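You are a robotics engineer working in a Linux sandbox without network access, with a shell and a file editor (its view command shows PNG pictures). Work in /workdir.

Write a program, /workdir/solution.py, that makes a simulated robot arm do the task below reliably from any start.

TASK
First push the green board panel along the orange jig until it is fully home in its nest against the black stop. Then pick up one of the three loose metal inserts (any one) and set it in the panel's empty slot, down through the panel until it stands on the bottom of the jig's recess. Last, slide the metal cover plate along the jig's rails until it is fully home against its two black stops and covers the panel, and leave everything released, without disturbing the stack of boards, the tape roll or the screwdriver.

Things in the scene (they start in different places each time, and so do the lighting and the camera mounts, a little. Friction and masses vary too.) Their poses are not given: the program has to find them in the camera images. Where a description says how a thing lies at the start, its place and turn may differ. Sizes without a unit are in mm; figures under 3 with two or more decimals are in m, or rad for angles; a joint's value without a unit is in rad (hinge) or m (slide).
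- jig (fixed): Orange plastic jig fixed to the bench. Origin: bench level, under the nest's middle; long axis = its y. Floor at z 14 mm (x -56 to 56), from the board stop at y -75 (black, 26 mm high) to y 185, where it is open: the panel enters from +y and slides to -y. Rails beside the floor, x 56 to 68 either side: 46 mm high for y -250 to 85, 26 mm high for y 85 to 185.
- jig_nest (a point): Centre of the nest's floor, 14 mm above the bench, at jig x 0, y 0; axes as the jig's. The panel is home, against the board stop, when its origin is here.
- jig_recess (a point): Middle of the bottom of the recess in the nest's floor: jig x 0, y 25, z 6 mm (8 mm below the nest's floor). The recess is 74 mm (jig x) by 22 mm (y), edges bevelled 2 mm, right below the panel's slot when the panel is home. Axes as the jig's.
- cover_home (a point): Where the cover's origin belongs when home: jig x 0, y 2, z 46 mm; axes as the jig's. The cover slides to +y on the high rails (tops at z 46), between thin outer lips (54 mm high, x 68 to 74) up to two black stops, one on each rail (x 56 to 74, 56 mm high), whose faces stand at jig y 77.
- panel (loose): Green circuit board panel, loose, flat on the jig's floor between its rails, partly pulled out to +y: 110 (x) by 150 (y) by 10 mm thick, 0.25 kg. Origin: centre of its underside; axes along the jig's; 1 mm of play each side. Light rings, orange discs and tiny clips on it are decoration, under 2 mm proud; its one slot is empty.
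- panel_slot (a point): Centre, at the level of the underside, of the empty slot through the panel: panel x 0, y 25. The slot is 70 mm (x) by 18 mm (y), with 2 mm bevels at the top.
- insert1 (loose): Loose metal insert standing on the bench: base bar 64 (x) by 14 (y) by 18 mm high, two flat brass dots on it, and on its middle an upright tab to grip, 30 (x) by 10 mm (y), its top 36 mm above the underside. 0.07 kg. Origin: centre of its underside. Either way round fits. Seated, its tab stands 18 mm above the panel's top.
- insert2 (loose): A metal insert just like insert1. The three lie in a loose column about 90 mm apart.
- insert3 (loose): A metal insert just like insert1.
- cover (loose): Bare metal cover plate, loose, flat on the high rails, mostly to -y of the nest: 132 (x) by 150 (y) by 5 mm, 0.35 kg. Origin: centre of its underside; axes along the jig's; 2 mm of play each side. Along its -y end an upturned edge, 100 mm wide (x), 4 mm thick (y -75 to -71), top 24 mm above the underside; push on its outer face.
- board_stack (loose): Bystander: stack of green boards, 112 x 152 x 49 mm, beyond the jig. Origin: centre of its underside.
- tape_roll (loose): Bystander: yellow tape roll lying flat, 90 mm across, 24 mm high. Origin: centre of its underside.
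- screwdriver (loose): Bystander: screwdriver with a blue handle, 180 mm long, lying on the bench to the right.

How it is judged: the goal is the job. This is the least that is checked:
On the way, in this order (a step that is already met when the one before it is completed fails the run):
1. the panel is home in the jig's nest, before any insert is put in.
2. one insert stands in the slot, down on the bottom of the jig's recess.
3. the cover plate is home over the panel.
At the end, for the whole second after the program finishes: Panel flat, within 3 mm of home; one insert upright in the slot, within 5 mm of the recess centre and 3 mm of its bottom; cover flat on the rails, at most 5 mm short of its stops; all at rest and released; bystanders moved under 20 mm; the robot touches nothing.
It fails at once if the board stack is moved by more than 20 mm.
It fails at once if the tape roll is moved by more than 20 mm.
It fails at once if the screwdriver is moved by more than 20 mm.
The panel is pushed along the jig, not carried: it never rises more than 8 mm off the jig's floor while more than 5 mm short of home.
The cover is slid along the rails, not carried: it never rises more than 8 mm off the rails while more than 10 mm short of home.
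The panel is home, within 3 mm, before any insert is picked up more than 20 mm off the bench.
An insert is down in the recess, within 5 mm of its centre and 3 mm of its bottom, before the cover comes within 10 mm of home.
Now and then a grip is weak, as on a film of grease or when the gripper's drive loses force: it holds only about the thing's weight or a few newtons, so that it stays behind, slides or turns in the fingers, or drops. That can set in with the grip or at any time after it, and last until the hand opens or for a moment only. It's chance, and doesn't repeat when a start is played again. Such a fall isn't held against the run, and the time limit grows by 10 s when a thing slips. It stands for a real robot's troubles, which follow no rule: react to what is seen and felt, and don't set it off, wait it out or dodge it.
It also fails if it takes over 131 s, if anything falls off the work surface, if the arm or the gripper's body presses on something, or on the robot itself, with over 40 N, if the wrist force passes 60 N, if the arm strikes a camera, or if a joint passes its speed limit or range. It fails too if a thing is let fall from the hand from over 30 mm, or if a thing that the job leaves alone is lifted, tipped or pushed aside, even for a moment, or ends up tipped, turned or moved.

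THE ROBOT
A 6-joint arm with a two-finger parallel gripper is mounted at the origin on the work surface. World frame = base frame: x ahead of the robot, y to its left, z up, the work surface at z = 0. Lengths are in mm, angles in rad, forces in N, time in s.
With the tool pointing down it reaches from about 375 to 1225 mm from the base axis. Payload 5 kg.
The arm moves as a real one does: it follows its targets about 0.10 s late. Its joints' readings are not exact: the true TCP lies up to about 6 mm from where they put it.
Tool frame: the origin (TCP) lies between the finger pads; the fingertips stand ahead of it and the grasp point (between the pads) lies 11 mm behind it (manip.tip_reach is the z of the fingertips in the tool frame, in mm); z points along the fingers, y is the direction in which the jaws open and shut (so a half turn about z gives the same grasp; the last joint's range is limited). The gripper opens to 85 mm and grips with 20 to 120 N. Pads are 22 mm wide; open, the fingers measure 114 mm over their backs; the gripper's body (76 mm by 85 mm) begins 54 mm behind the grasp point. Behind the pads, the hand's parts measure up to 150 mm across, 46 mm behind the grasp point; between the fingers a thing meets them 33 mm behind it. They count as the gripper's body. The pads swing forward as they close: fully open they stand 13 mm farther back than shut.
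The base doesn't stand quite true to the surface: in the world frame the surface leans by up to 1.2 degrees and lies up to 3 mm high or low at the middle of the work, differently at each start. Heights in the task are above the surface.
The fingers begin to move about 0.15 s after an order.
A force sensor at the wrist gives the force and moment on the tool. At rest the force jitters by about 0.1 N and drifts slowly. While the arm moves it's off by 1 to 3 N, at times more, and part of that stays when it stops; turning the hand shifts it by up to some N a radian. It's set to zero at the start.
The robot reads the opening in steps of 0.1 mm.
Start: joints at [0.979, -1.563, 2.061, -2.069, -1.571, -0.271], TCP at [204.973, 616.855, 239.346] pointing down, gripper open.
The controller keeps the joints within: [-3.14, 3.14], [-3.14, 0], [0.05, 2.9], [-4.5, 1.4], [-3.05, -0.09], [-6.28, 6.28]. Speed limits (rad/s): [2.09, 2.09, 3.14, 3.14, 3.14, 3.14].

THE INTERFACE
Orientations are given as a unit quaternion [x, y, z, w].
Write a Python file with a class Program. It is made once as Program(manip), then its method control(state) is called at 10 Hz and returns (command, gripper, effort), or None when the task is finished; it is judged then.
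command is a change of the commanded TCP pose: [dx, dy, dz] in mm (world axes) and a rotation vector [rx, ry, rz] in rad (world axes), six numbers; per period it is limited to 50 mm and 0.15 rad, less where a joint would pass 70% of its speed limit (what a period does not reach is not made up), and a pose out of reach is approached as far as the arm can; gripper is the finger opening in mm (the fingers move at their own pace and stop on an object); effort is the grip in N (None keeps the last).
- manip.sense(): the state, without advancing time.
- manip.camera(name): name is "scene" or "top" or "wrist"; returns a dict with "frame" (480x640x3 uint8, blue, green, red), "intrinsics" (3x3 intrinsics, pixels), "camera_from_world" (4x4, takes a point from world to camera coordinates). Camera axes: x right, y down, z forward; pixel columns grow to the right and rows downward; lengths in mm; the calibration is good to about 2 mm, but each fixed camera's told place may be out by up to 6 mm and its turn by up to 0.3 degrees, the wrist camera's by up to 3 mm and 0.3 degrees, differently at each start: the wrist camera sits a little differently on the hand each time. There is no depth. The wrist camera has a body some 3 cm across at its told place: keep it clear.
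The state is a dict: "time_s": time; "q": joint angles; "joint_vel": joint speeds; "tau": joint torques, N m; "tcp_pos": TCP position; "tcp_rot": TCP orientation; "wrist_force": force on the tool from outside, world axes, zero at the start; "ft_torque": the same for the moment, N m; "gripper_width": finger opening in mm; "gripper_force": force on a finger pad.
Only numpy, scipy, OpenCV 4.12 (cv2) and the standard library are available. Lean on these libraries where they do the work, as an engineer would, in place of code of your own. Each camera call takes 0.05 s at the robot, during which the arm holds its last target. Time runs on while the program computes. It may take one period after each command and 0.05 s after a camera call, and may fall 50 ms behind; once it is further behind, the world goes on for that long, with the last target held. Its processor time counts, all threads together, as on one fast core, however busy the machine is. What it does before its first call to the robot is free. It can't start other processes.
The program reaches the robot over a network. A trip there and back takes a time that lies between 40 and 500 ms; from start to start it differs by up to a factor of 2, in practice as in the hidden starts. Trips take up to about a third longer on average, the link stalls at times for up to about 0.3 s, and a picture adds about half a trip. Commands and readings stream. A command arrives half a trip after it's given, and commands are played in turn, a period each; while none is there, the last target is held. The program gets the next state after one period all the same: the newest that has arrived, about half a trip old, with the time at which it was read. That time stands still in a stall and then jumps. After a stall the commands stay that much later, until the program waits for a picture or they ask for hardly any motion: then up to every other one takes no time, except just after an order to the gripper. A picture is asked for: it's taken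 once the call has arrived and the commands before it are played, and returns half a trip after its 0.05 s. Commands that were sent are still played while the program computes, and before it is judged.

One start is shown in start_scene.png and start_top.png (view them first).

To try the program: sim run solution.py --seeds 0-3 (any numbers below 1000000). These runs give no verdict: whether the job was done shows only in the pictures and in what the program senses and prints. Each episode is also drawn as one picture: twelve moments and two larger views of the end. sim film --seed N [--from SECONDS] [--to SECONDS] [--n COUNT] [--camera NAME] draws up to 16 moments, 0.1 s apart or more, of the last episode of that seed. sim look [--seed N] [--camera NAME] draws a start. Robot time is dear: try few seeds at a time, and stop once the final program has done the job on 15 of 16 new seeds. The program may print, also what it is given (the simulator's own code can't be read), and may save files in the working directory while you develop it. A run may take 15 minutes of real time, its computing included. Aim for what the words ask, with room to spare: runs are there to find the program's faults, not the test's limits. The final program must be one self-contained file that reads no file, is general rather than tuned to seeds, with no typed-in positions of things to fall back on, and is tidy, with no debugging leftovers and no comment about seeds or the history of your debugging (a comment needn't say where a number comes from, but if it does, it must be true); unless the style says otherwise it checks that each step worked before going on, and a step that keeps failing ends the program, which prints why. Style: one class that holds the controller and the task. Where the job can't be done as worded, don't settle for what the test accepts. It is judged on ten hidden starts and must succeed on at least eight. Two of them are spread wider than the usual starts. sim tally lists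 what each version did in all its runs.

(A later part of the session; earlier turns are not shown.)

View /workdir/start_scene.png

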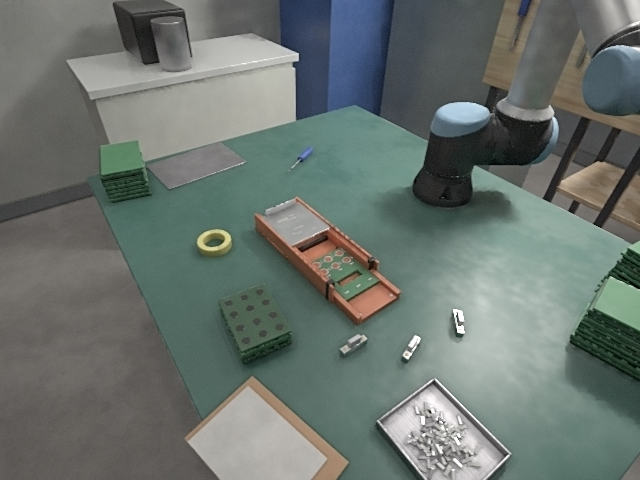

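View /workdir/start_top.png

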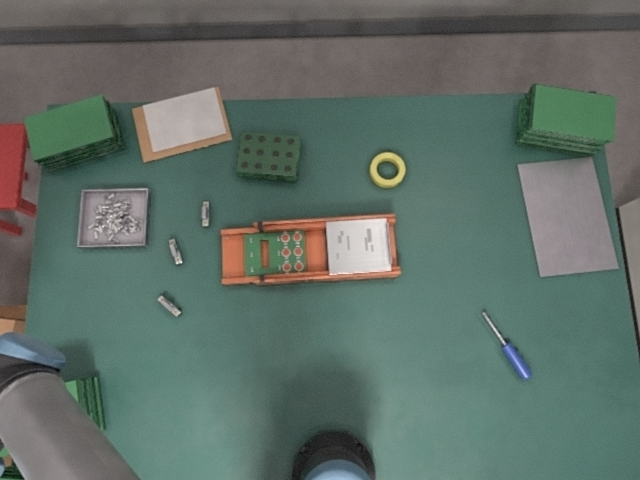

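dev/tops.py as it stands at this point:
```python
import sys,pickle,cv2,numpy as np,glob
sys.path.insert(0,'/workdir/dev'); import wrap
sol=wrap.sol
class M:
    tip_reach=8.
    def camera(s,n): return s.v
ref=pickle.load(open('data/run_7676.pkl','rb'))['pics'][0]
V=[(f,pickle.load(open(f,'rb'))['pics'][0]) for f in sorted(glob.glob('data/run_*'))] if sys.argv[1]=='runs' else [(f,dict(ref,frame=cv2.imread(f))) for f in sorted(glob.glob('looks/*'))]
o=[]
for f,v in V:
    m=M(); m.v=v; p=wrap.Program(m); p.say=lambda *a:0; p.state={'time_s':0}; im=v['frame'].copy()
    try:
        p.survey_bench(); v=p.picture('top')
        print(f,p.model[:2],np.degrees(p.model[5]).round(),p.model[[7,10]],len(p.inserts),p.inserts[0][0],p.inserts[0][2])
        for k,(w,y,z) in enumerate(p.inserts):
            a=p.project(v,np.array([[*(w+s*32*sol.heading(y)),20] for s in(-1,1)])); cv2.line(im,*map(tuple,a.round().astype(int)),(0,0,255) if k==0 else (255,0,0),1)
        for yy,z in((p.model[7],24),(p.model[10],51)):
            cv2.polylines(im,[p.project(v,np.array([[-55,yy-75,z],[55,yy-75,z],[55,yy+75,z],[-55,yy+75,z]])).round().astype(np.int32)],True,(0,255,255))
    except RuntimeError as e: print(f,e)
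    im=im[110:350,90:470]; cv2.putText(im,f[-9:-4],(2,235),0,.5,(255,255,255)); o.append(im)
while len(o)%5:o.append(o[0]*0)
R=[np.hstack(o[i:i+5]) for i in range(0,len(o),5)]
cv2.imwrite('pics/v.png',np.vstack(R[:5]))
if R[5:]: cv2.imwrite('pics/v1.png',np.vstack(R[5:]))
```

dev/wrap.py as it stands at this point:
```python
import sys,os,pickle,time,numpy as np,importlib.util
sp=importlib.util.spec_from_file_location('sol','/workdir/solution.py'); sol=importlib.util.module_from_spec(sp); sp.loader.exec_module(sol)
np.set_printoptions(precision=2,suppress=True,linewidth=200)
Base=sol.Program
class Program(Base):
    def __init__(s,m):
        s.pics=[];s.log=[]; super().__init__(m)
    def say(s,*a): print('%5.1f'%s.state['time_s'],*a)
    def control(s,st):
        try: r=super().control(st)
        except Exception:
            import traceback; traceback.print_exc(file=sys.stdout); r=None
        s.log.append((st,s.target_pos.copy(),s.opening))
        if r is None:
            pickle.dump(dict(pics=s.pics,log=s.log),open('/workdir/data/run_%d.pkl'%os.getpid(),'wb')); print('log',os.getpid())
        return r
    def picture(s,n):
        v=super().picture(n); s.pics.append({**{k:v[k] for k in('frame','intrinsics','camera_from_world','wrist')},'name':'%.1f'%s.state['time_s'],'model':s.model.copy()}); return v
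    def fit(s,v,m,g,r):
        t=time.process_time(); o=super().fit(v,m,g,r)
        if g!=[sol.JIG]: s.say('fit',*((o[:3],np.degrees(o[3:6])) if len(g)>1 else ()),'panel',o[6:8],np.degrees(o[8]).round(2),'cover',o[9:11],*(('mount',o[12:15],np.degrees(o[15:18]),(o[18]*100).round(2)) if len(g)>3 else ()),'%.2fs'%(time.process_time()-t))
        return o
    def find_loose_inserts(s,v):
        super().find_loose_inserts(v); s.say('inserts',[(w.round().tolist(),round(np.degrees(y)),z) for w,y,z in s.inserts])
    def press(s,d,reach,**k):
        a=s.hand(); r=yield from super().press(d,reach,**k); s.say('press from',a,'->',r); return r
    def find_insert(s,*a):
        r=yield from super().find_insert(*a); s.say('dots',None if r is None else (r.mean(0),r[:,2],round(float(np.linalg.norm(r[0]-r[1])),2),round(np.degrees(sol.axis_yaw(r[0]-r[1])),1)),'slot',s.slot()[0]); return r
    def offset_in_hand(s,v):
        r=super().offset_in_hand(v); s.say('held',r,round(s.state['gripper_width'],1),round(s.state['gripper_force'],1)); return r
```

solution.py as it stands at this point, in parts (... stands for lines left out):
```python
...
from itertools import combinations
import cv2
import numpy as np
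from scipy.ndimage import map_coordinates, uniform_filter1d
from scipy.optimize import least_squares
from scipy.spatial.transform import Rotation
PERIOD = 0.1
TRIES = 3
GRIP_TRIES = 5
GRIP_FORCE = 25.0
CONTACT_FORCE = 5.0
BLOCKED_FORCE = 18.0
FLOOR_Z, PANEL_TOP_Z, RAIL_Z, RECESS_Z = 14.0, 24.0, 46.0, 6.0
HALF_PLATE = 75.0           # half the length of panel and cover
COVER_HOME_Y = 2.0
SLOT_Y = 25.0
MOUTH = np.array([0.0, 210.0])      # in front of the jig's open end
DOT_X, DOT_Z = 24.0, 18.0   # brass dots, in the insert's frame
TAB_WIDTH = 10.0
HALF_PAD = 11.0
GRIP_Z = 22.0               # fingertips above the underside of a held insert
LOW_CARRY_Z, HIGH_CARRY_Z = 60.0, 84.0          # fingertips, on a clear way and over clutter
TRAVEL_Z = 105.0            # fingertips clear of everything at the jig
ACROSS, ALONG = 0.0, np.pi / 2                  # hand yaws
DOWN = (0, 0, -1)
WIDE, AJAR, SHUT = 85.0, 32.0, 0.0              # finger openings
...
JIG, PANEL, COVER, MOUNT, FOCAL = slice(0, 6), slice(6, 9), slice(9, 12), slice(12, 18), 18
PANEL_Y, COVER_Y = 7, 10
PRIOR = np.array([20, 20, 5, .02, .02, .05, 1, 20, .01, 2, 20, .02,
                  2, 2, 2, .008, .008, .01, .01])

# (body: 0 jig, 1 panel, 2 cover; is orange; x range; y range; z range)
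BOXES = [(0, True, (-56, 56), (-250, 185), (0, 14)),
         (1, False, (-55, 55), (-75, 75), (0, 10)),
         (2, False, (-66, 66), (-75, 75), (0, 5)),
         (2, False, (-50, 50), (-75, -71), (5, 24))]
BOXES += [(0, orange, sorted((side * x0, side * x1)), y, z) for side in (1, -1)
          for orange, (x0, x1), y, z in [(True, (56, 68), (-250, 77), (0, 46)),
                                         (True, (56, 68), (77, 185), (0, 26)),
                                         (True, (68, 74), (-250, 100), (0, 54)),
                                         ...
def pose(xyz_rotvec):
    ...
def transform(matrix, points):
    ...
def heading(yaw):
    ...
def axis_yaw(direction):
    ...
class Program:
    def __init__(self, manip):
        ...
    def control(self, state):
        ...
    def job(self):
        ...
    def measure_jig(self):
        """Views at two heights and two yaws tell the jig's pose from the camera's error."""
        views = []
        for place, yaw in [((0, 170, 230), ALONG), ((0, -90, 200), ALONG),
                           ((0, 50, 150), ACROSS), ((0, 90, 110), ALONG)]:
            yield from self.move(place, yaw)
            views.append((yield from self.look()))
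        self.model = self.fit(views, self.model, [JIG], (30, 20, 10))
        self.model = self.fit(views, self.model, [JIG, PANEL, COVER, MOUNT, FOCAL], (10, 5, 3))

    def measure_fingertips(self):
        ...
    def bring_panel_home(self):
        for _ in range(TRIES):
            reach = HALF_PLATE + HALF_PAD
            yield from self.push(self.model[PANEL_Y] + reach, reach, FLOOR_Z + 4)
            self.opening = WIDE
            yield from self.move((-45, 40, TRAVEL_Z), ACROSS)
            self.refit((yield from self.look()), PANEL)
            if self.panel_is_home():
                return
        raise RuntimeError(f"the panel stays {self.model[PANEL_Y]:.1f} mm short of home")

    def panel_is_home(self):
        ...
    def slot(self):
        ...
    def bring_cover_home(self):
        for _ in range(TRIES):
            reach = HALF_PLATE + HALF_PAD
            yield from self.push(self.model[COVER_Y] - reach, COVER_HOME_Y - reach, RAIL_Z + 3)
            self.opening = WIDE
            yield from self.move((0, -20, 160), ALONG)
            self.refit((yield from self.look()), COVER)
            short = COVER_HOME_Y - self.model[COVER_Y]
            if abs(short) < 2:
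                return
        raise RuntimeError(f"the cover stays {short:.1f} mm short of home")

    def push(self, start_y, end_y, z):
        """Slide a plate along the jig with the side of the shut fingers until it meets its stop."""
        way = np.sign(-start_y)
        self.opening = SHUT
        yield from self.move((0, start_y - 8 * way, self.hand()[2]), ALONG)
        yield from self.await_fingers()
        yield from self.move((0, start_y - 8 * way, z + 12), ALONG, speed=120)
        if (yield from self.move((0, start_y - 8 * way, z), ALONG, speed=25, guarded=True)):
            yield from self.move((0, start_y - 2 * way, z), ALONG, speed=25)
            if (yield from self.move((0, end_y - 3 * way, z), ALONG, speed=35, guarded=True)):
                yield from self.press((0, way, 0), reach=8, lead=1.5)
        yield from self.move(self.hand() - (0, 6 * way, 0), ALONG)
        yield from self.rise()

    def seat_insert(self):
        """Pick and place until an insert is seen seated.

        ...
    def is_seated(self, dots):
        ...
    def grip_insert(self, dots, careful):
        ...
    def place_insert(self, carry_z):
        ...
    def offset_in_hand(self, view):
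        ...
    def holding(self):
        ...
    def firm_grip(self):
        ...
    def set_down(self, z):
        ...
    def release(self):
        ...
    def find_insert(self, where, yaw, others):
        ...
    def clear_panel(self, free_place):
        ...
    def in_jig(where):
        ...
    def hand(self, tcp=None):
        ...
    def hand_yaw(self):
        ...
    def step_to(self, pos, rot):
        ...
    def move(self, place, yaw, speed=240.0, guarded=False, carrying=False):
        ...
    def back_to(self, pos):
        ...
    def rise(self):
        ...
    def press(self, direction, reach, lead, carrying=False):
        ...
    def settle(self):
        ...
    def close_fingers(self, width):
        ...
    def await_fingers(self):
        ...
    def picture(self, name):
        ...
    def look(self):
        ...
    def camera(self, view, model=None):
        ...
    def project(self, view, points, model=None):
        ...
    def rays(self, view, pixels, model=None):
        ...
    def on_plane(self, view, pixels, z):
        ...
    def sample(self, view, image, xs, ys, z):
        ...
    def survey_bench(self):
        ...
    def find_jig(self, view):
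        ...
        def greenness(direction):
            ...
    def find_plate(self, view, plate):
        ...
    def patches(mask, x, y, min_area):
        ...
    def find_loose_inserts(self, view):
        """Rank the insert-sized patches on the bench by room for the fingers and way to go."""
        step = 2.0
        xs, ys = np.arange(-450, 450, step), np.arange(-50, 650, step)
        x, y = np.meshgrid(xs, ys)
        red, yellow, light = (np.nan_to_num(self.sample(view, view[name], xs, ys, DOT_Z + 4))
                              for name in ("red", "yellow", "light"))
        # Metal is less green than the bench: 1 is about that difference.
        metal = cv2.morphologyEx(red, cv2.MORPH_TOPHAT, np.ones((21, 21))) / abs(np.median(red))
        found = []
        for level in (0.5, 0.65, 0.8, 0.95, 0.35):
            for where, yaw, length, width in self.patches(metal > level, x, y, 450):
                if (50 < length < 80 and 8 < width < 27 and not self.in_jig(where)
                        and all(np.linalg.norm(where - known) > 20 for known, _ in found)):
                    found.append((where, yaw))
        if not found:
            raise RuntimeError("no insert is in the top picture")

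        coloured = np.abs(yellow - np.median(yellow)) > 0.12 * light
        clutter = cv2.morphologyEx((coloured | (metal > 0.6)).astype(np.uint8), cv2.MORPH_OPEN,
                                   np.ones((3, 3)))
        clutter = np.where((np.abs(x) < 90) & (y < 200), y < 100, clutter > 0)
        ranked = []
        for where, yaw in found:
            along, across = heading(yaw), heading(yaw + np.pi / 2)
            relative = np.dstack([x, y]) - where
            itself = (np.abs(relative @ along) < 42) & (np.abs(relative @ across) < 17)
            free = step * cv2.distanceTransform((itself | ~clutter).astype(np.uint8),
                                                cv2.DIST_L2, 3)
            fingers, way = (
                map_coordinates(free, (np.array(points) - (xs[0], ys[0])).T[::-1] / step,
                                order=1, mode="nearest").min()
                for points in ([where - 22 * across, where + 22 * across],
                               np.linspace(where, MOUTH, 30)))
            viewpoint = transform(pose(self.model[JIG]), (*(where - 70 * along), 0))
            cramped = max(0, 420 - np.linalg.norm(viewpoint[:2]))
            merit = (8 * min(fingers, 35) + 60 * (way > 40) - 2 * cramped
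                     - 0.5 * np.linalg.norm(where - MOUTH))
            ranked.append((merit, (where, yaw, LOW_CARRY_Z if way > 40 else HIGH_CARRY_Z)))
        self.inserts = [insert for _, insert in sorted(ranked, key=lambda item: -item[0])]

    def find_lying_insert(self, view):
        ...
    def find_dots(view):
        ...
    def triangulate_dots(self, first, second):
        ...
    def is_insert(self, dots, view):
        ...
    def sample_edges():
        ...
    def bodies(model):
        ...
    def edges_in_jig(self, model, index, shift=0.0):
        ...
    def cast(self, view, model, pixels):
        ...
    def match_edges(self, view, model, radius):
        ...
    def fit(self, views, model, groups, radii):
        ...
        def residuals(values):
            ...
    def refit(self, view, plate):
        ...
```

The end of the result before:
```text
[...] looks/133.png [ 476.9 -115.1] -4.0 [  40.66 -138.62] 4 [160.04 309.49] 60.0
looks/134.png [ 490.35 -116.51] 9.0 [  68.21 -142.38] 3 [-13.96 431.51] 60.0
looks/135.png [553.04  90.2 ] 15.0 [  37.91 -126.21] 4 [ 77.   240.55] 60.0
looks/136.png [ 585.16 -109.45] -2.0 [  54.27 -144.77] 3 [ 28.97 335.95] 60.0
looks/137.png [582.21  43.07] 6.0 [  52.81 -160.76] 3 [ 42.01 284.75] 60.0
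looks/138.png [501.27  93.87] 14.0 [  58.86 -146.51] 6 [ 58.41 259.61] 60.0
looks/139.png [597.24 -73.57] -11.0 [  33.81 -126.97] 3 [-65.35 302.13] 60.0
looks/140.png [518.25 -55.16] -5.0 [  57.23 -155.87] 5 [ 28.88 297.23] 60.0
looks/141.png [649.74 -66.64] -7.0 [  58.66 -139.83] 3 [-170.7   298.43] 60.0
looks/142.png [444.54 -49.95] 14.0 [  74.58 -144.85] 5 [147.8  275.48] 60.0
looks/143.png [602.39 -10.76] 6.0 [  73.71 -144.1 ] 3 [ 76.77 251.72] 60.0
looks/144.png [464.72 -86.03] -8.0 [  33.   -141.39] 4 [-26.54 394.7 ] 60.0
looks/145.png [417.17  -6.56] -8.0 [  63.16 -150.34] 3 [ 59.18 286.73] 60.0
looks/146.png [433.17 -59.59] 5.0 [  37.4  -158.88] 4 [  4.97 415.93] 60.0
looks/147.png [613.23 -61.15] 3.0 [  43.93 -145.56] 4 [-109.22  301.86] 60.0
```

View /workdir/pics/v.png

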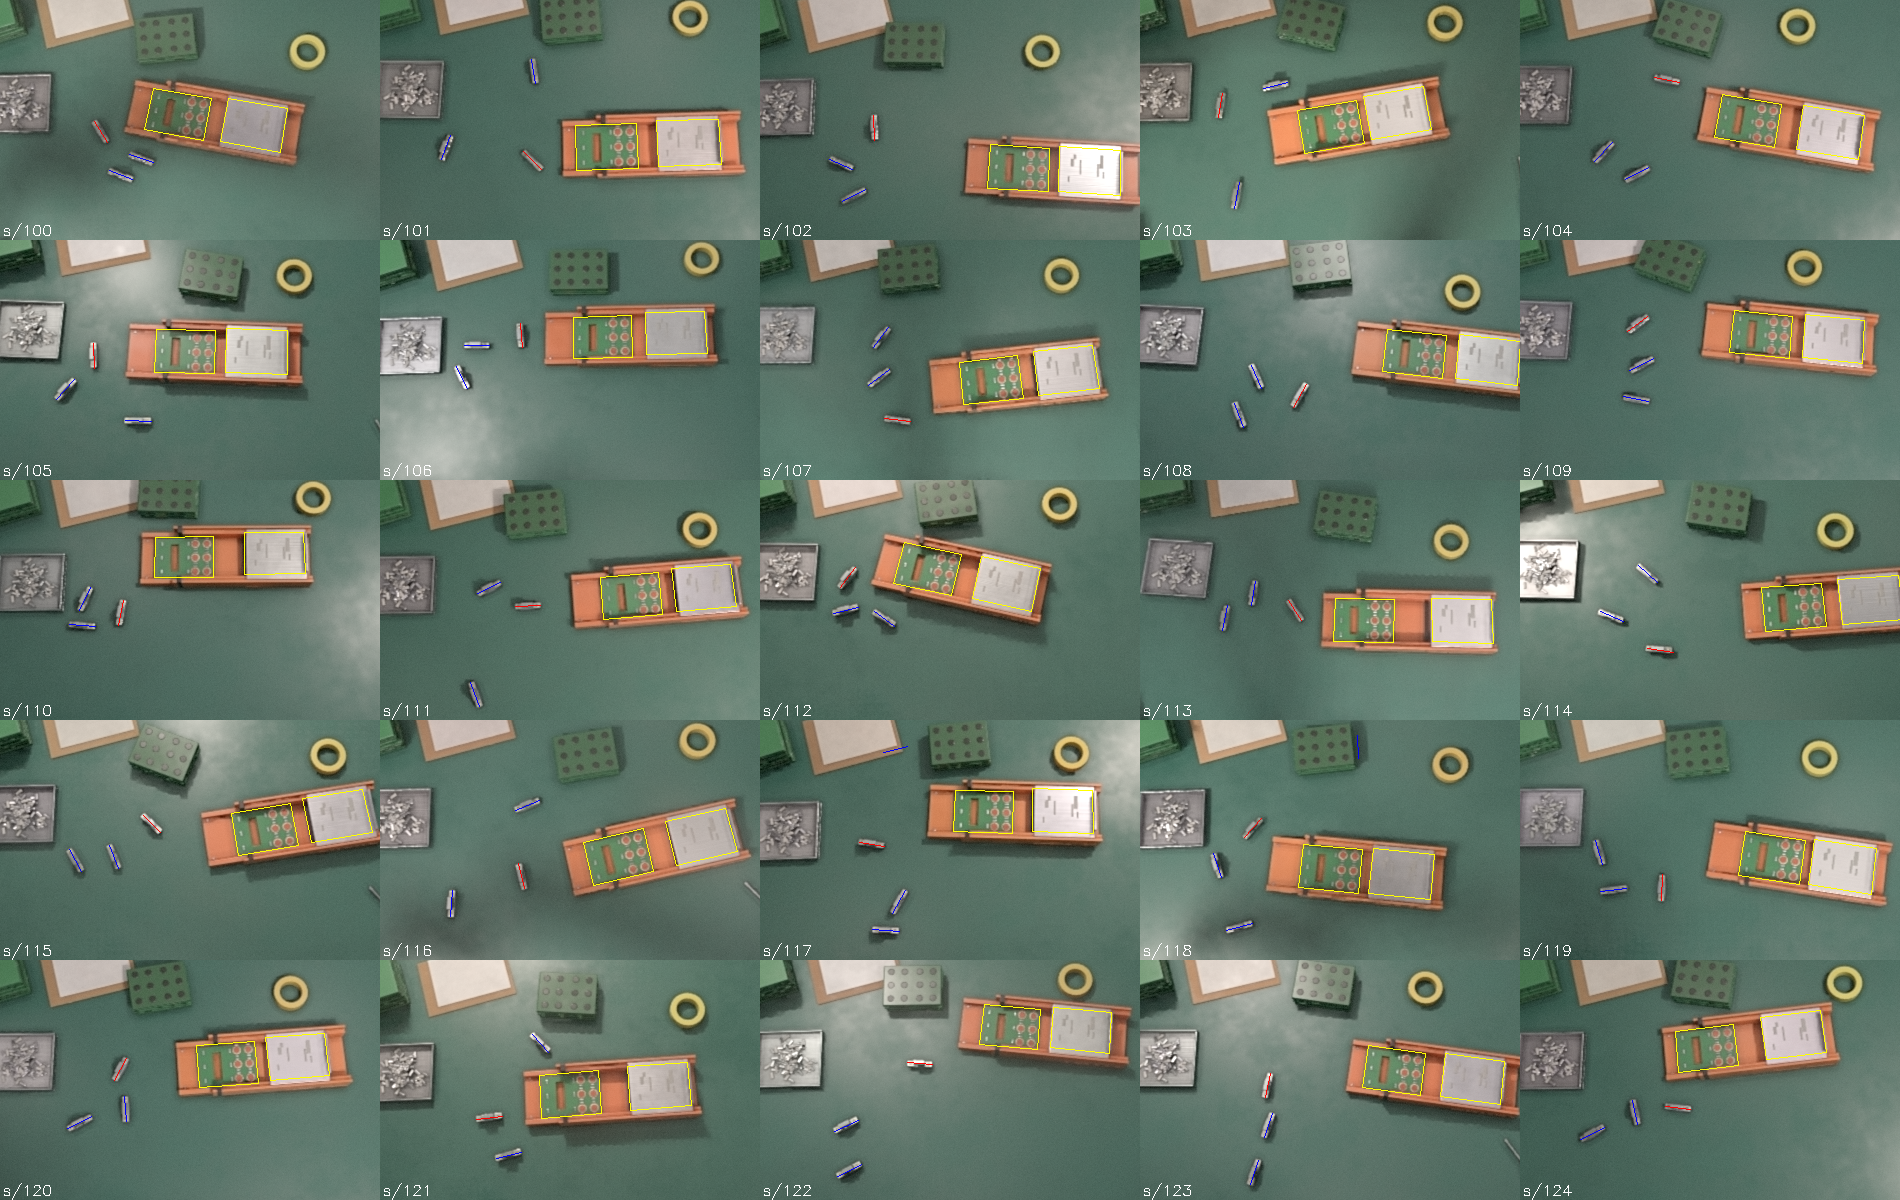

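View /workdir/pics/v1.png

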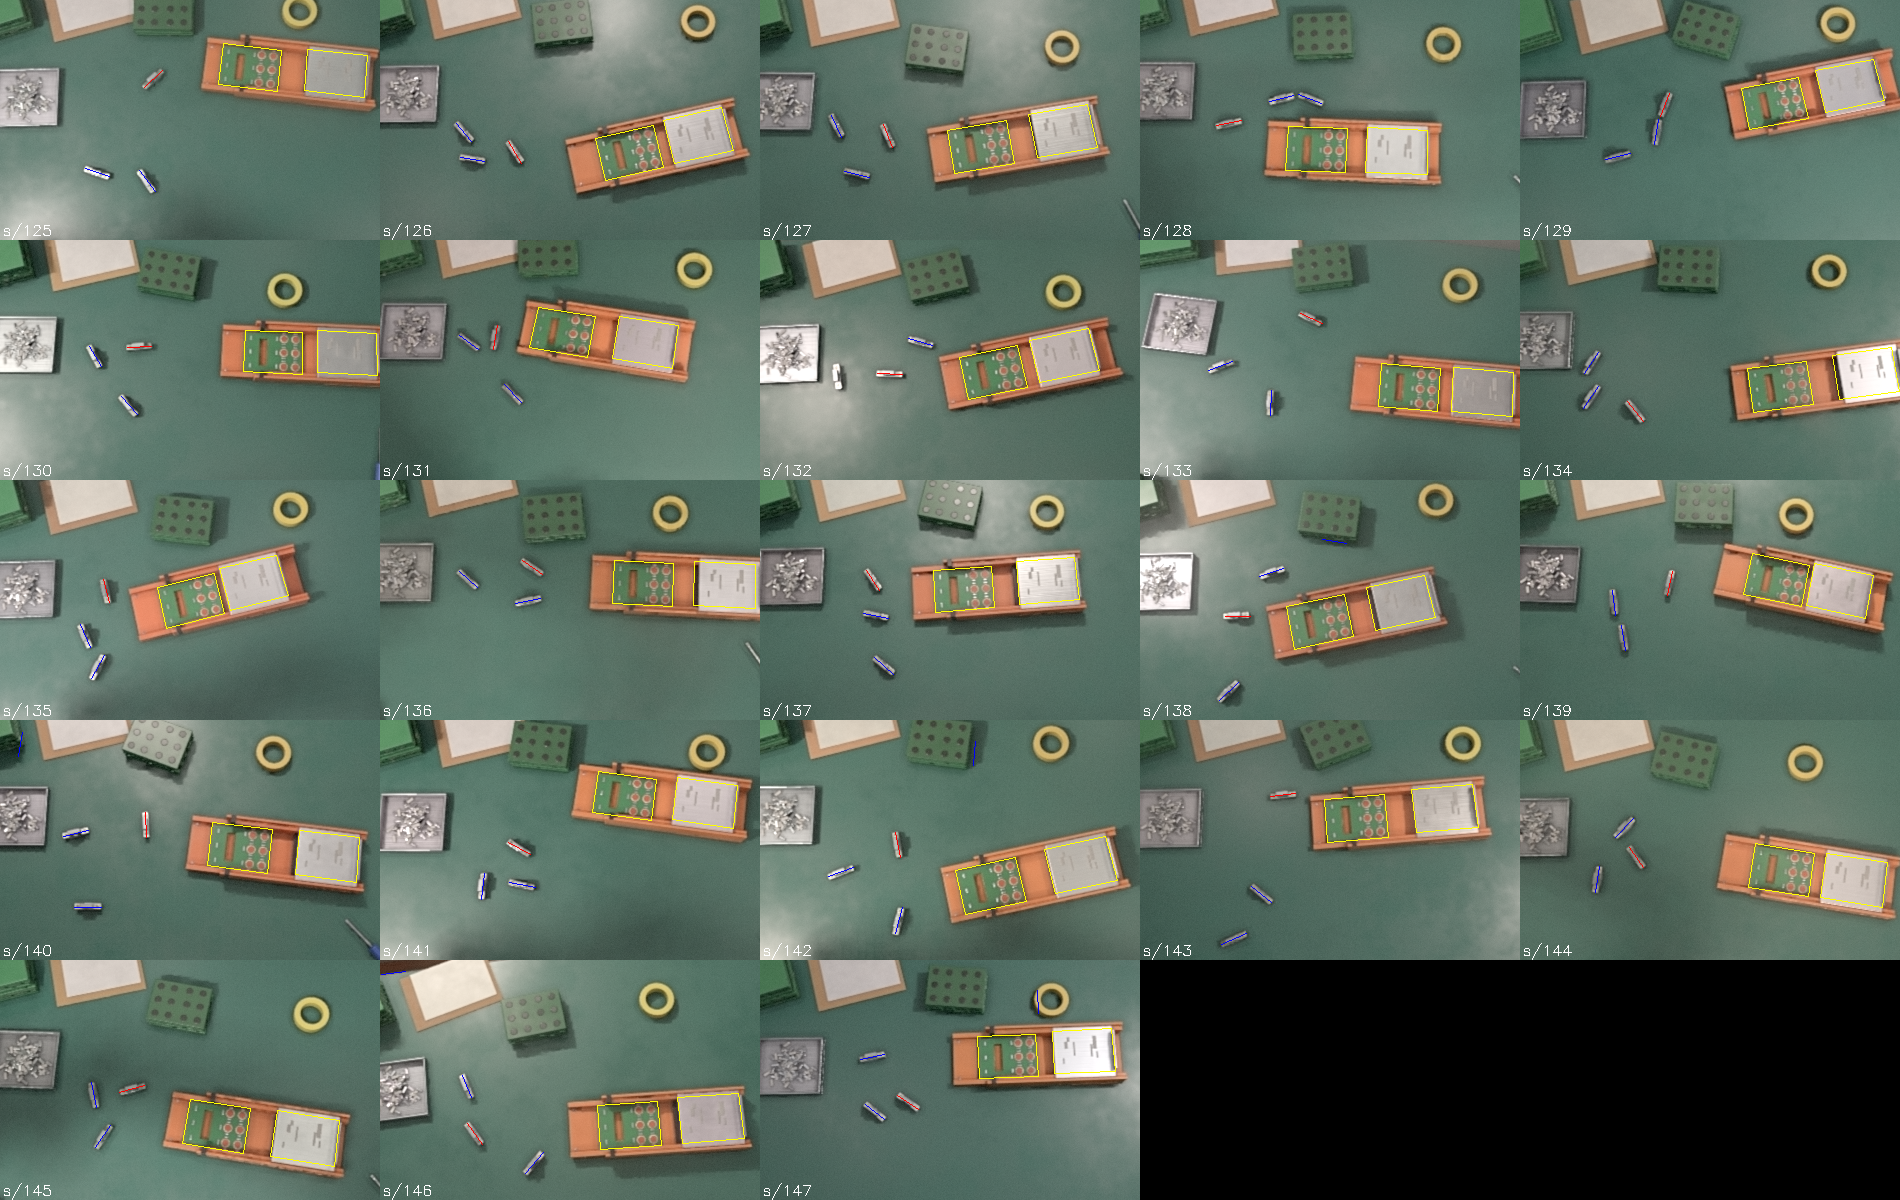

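```bash
cd /workdir; python3 - <<'E'
s=open('solution.py').read()
def rep(a,b):
    global s
    assert s.count(a)==1,(s.count(a),a); s=s.replace(a,b)
rep("""         (1, False, (-55, 55)""","""         (0, False, (-56, 56), (-87, -75), (14, 26)),
         (1, False, (-55, 55)""")
rep("""        self.model = self.fit(views, self.model, [JIG], (30, 20, 10))
""","""        self.model = self.fit(views, self.model, [JIG], (30, 20, 10))
        self.model[COVER_Y] = self.find_plate(views[1], COVER)
        self.model[PANEL_Y] = self.find_plate(views[2], PANEL)
""")
rep("""                if (50 < length < 80 and 8 < width < 27 and not self.in_jig(where)
""","""                row, column = np.round((where - (xs[0], ys[0])) / step).astype(int)[::-1]
                grey = max(abs(red[row, column]), abs(yellow[row, column])) < 0.1 * light[row, column]
                if (grey and 50 < length < 80 and 8 < width < 27 and not self.in_jig(where)
""")
rep("key=lambda item: -item[0])]","key=lambda item: -item[0])[:3]]")
rep('''    def push(self, start_y, end_y, z):
        """Slide a plate along the jig with the side of the shut fingers until it meets its stop."""
        way = np.sign(-start_y)
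        self.opening = SHUT
        yield from self.move((0, start_y - 8 * way, self.hand()[2]), ALONG)
        yield from self.await_fingers()
        yield from self.move((0, start_y - 8 * way, z + 12), ALONG, speed=120)
        if (yield from self.move((0, start_y - 8 * way, z), ALONG, speed=25, guarded=True)):
            yield from self.move((0, start_y - 2 * way, z), ALONG, speed=25)
            if (yield from self.move((0, end_y - 3 * way, z), ALONG, speed=35, guarded=True)):
                yield from self.press((0, way, 0), reach=8, lead=1.5)
''','''    def push(self, plate_y, home_y, way, z):
        """Slide a plate along y with the side of the shut fingers until it meets its stop."""
        touch_y, stop_y = (y - way * (HALF_PLATE + HALF_PAD) for y in (plate_y, home_y))
        self.opening = SHUT
        yield from self.move((0, touch_y - 10 * way, self.hand()[2]), ALONG)
        yield from self.await_fingers()
        yield from self.move((0, touch_y - 10 * way, z), ALONG, speed=100)
        if (yield from self.move((0, stop_y - 3 * way, z), ALONG, speed=35, guarded=True)):
            yield from self.press((0, way, 0), reach=8, lead=1.5)
''')
rep("""            reach = HALF_PLATE + HALF_PAD
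            yield from self.push(self.model[PANEL_Y] + reach, reach, FLOOR_Z + 4)
""","""            yield from self.push(self.model[PANEL_Y], 0, -1, FLOOR_Z + 4)
""")
rep("""            reach = HALF_PLATE + HALF_PAD
            yield from self.push(self.model[COVER_Y] - reach, COVER_HOME_Y - reach, RAIL_Z + 3)
""","""            yield from self.push(self.model[COVER_Y], COVER_HOME_Y, 1, RAIL_Z + 3)
""")
open('solution.py','w').write(s)
w=open('dev/wrap.py').read()
w=w.replace("o=super().fit(v,m,g,r)","s.q=[]; o=super().fit(v,m,g,r)").replace("'%.2fs'%(time.process_time()-t))","'%.2fs'%(time.process_time()-t),'agree %.2f'%s.agree)")
w=w.replace("        if g!=[sol.JIG]:","        s.agree=sum((abs(((s.project(a,s.edges_in_jig(o,i),o)-q)*n).sum(1))<2).sum() for a,(i,n,q,k) in s.q[-len(v):])/sum(k[3] for a,k in s.q[-len(v):])\n        if g==[sol.JIG]: s.say('coarse agree %.2f'%s.agree)\n        if g!=[sol.JIG]:")
w+="""    def match_edges(s,v,m,r):
        o=super().match_edges(v,m,r); s.q.append((v,o)); return o
    def find_lying_insert(s,v):
        r=super().find_lying_insert(v); s.say('lying',r); return r
"""
open('dev/wrap.py','w').write(w)
inj=w.replace("class Program(Base)","class Logged(Base)")+'''
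class Program(Logged):
    left=0; armed=False
    def place_insert(s,z):
        s.armed=True; yield from super().place_insert(z); s.armed=False
    def control(s,st):
        r=super().control(st)
        if r and s.armed and DROPS and not s.left and DROPS[0](*s.hand()):
            DROPS.pop(0); s.left=4; s.armed=False; s.say('INJECT',s.hand())
        if r and s.left:
            s.left-=1; return r[0],min(r[1],85) if r[1]>0 else 17,r[2]
        return r
'''
for n,d in dict(a="lambda x,y,z:z>59 and y<235,lambda x,y,z:y<140",b="lambda x,y,z:y<33",c="lambda x,y,z:y<100",d="lambda x,y,z:y<200").items():
    open('dev/inj_%s.py'%n,'w').write(inj+"DROPS=[%s]\n"%d)
E
export OMP_NUM_THREADS=1; python3 dev/tops.py looks | awk '{print $1, $(NF-3), $(NF-4)}' | tr '\n' ';'; echo; sim run dev/inj_a.py --seeds 6; sim run dev/inj_b.py --seeds 145
```

```text
looks/100.png 3 -133.75];looks/101.png [-28.47 3;looks/102.png [ 3;looks/103.png 3 -132.84];looks/104.png [ 3;looks/105.png 3 -137.65];looks/106.png [ 3;looks/107.png 3 -153.68];looks/108.png 3 ];looks/109.png [ 3;looks/110.png 3 -153.78];looks/111.png [ 3;looks/112.png 3 -149.85];looks/113.png [ 3;looks/114.png [-81.79 3;looks/115.png [ 3;looks/116.png [ 3;looks/117.png 3 -151.05];looks/118.png [ 3;looks/119.png [-113.94 3;looks/120.png [ 3;looks/121.png 3 -152.06];looks/122.png 3 -124.17];looks/123.png 3 ];looks/124.png [-142.93 3;looks/125.png [-59.37 3;looks/126.png [ 3;looks/127.png [ 3;looks/128.png [ 3;looks/129.png 52.07 [;looks/130.png [ 3;looks/131.png 3 -135.18];looks/132.png [ 3;looks/133.png 3 -138.62];looks/134.png 3 -154.53];looks/135.png [ 3;looks/136.png [ 3;looks/137.png [ 3;looks/138.png [ 3;looks/139.png 3 -126.97];looks/140.png [ 3;looks/141.png 3 -139.83];looks/142.png 3 -145.98];looks/143.png [ 3;looks/144.png [-26.54 3;looks/145.png [ 3;looks/146.png [ 3;looks/147.png 3 -146.23];
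seed 6: ran (124.62 s, 0.8 s of it while the program computed)
  peaks (forces smoothed over 0.04 s; joint_speed as a share of its limit): {'wrist_N': 20.94, 'joint_speed': 0.51}
  printed:
      0.0 fit [436.69  43.27  10.53] [ 0.35  1.62 -3.02] panel [ 0.   60.69] 0.0 cover [   0.  -133.3] 0.12s agree 0.99
      0.0 inserts [([13.0, 271.0], -15, 60.0), ([69.0, 352.0], 41, 84.0), ([152.0, 277.0], -63, 84.0)]
     13.9 coarse agree 0.66
     13.9 fit [437.74  48.51   3.55] [ 0.26  0.72 -2.74] panel [-0.2  61.57] 0.05 cover [  -0.06 -135.45] mount [-0.07 -0.66 -0.17] [ 0.    0.29 -0.64] 0.29 0.40s agree 0.88
     24.3 press from [  0.   131.57  32.  ] -> [  0.15 131.59  24.03]
     31.9 press from [ 0. 89. 18.] -> [-0.09 85.72 17.98]
     35.7 fit panel [ 0.55 -0.23] -0.02 cover [  -0.06 -135.45] 0.07s agree 0.79
     40.5 dots (array([ 13.39, 273.03,  17.89]), array([17.79, 17.98]), 47.93, np.float64(-15.5)) slot [ 0.56 24.77]
     46.1 INJECT [  3.47 226.34  60.  ]
    The insert was lost.
     52.8 dots (array([  5.78, 219.79,  17.67]), array([17.74, 17.61]), 47.99, np.float64(-4.7)) slot [ 0.56 24.77]
     63.7 press from [  5.78 219.79  37.67] -> None
     67.1 INJECT [  0.26 133.71  60.  ]
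    The insert was lost.
     73.6 dots (array([  4.25, 128.89,  31.78]), array([31.9 , 31.66]), 47.96, np.float64(-0.3)) slot [ 0.56 24.77]
     84.1 press from [  4.25 128.89  51.78] -> None
     88.0 held [-0.54 -0.66] 9.2 26.0
     99.0 press from [ 1.1  25.43 47.5 ] -> None
    101.2 press from [ 1.1  25.43 29.5 ] -> [ 1.28 25.4  27.9 ]
    106.5 fit panel [ 0.53 -0.15] -0.16 cover [  -0.06 -135.45] 0.10s agree 0.93
    106.5 dots (array([ 1.35, 25.18, 23.68]), array([23.71, 23.65]), 47.98, np.float64(-0.6)) slot [ 0.6  24.85]
    120.1 press from [  0. -87.  49.] -> [  0.09 -83.23  49.11]
    122.4 fit panel [ 0.53 -0.15] -0.16 cover [0.33 2.21] 0.08s agree 0.95
    Done: panel home, insert seated, cover home.
    log 16275
seed 6 drawn, picture: /workdir/pics/film_15_6.png
1 run
seed 145: stopped at 78.51 s: the force at the wrist passed 60 N (78.51 s, 0.63 s of it while the program computed)
  peaks (forces smoothed over 0.04 s; joint_speed as a share of its limit): {'wrist_N': 60.19, 'joint_speed': 0.45}
  printed:
      0.0 fit [453.83 -22.19   2.39] [-0.19 -0.17 -7.3 ] panel [ 0.   63.29] 0.0 cover [   0.   -150.08] 0.10s agree 0.99
      0.0 inserts [([59.0, 287.0], -65, 60.0), ([-70.0, 333.0], -22, 60.0), ([28.0, 379.0], 24, 84.0)]
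     12.7 coarse agree 0.70
     12.7 fit [454.16 -19.52  -0.52] [-0.38 -0.48 -6.9 ] panel [-0.03 64.  ] -0.02 cover [   0.07 -155.23] mount [-0.73 -0.24  0.08] [-0.2   0.35 -0.62] 0.05 0.53s agree 0.87
     20.4 press from [  0. 134.  32.] -> [  0.13 134.01  23.59]
     27.0 press from [ 0. 89. 18.] -> [-0.07 85.68 17.99]
     30.6 fit panel [ 0.54 -0.25] -0.04 cover [   0.07 -155.23] 0.05s agree 0.71
     34.9 dots (array([ 60.6 , 288.32,  17.6 ]), array([17.43, 17.78]), 48.07, np.float64(-65.0)) slot [ 0.56 24.75]
     43.9 held [-0.46 -0.73] 9.2 26.2
     44.8 INJECT [ 0.9 31.  60. ]
     46.0 press from [ 1.02 25.48 47.5 ] -> None
     46.1 press from [ 1.02 25.48 47.5 ] -> None
     54.0 dots None slot [ 0.56 24.75]
     62.3 dots None slot [ 0.56 24.75]
     64.4 lying (array([ 3.2 , 21.64]), np.float64(-0.004013112341391789), np.float64(36.948088683385606))
    Taking a fallen insert off the panel.
     72.9 press from [ 3.2  21.64 46.  ] -> None
seed 145 drawn, picture: /workdir/pics/film_16_145.png
1 run
```

```bash
cd /workdir; sim film --seed 145 --from 43.5 --to 47 --n 8 --camera wrist; sim film --seed 145 --from 63 --to 78.5 --n 16 --camera wrist; ls -t pics | head -3
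```

```text
picture: /workdir/pics/part_0_145.png
picture: /workdir/pics/part_1_145.png
part_1_145.png
part_0_145.png
film_16_145.png
```

View /workdir/pics/part_0_145.png

View /workdir/pics/part_1_145.png

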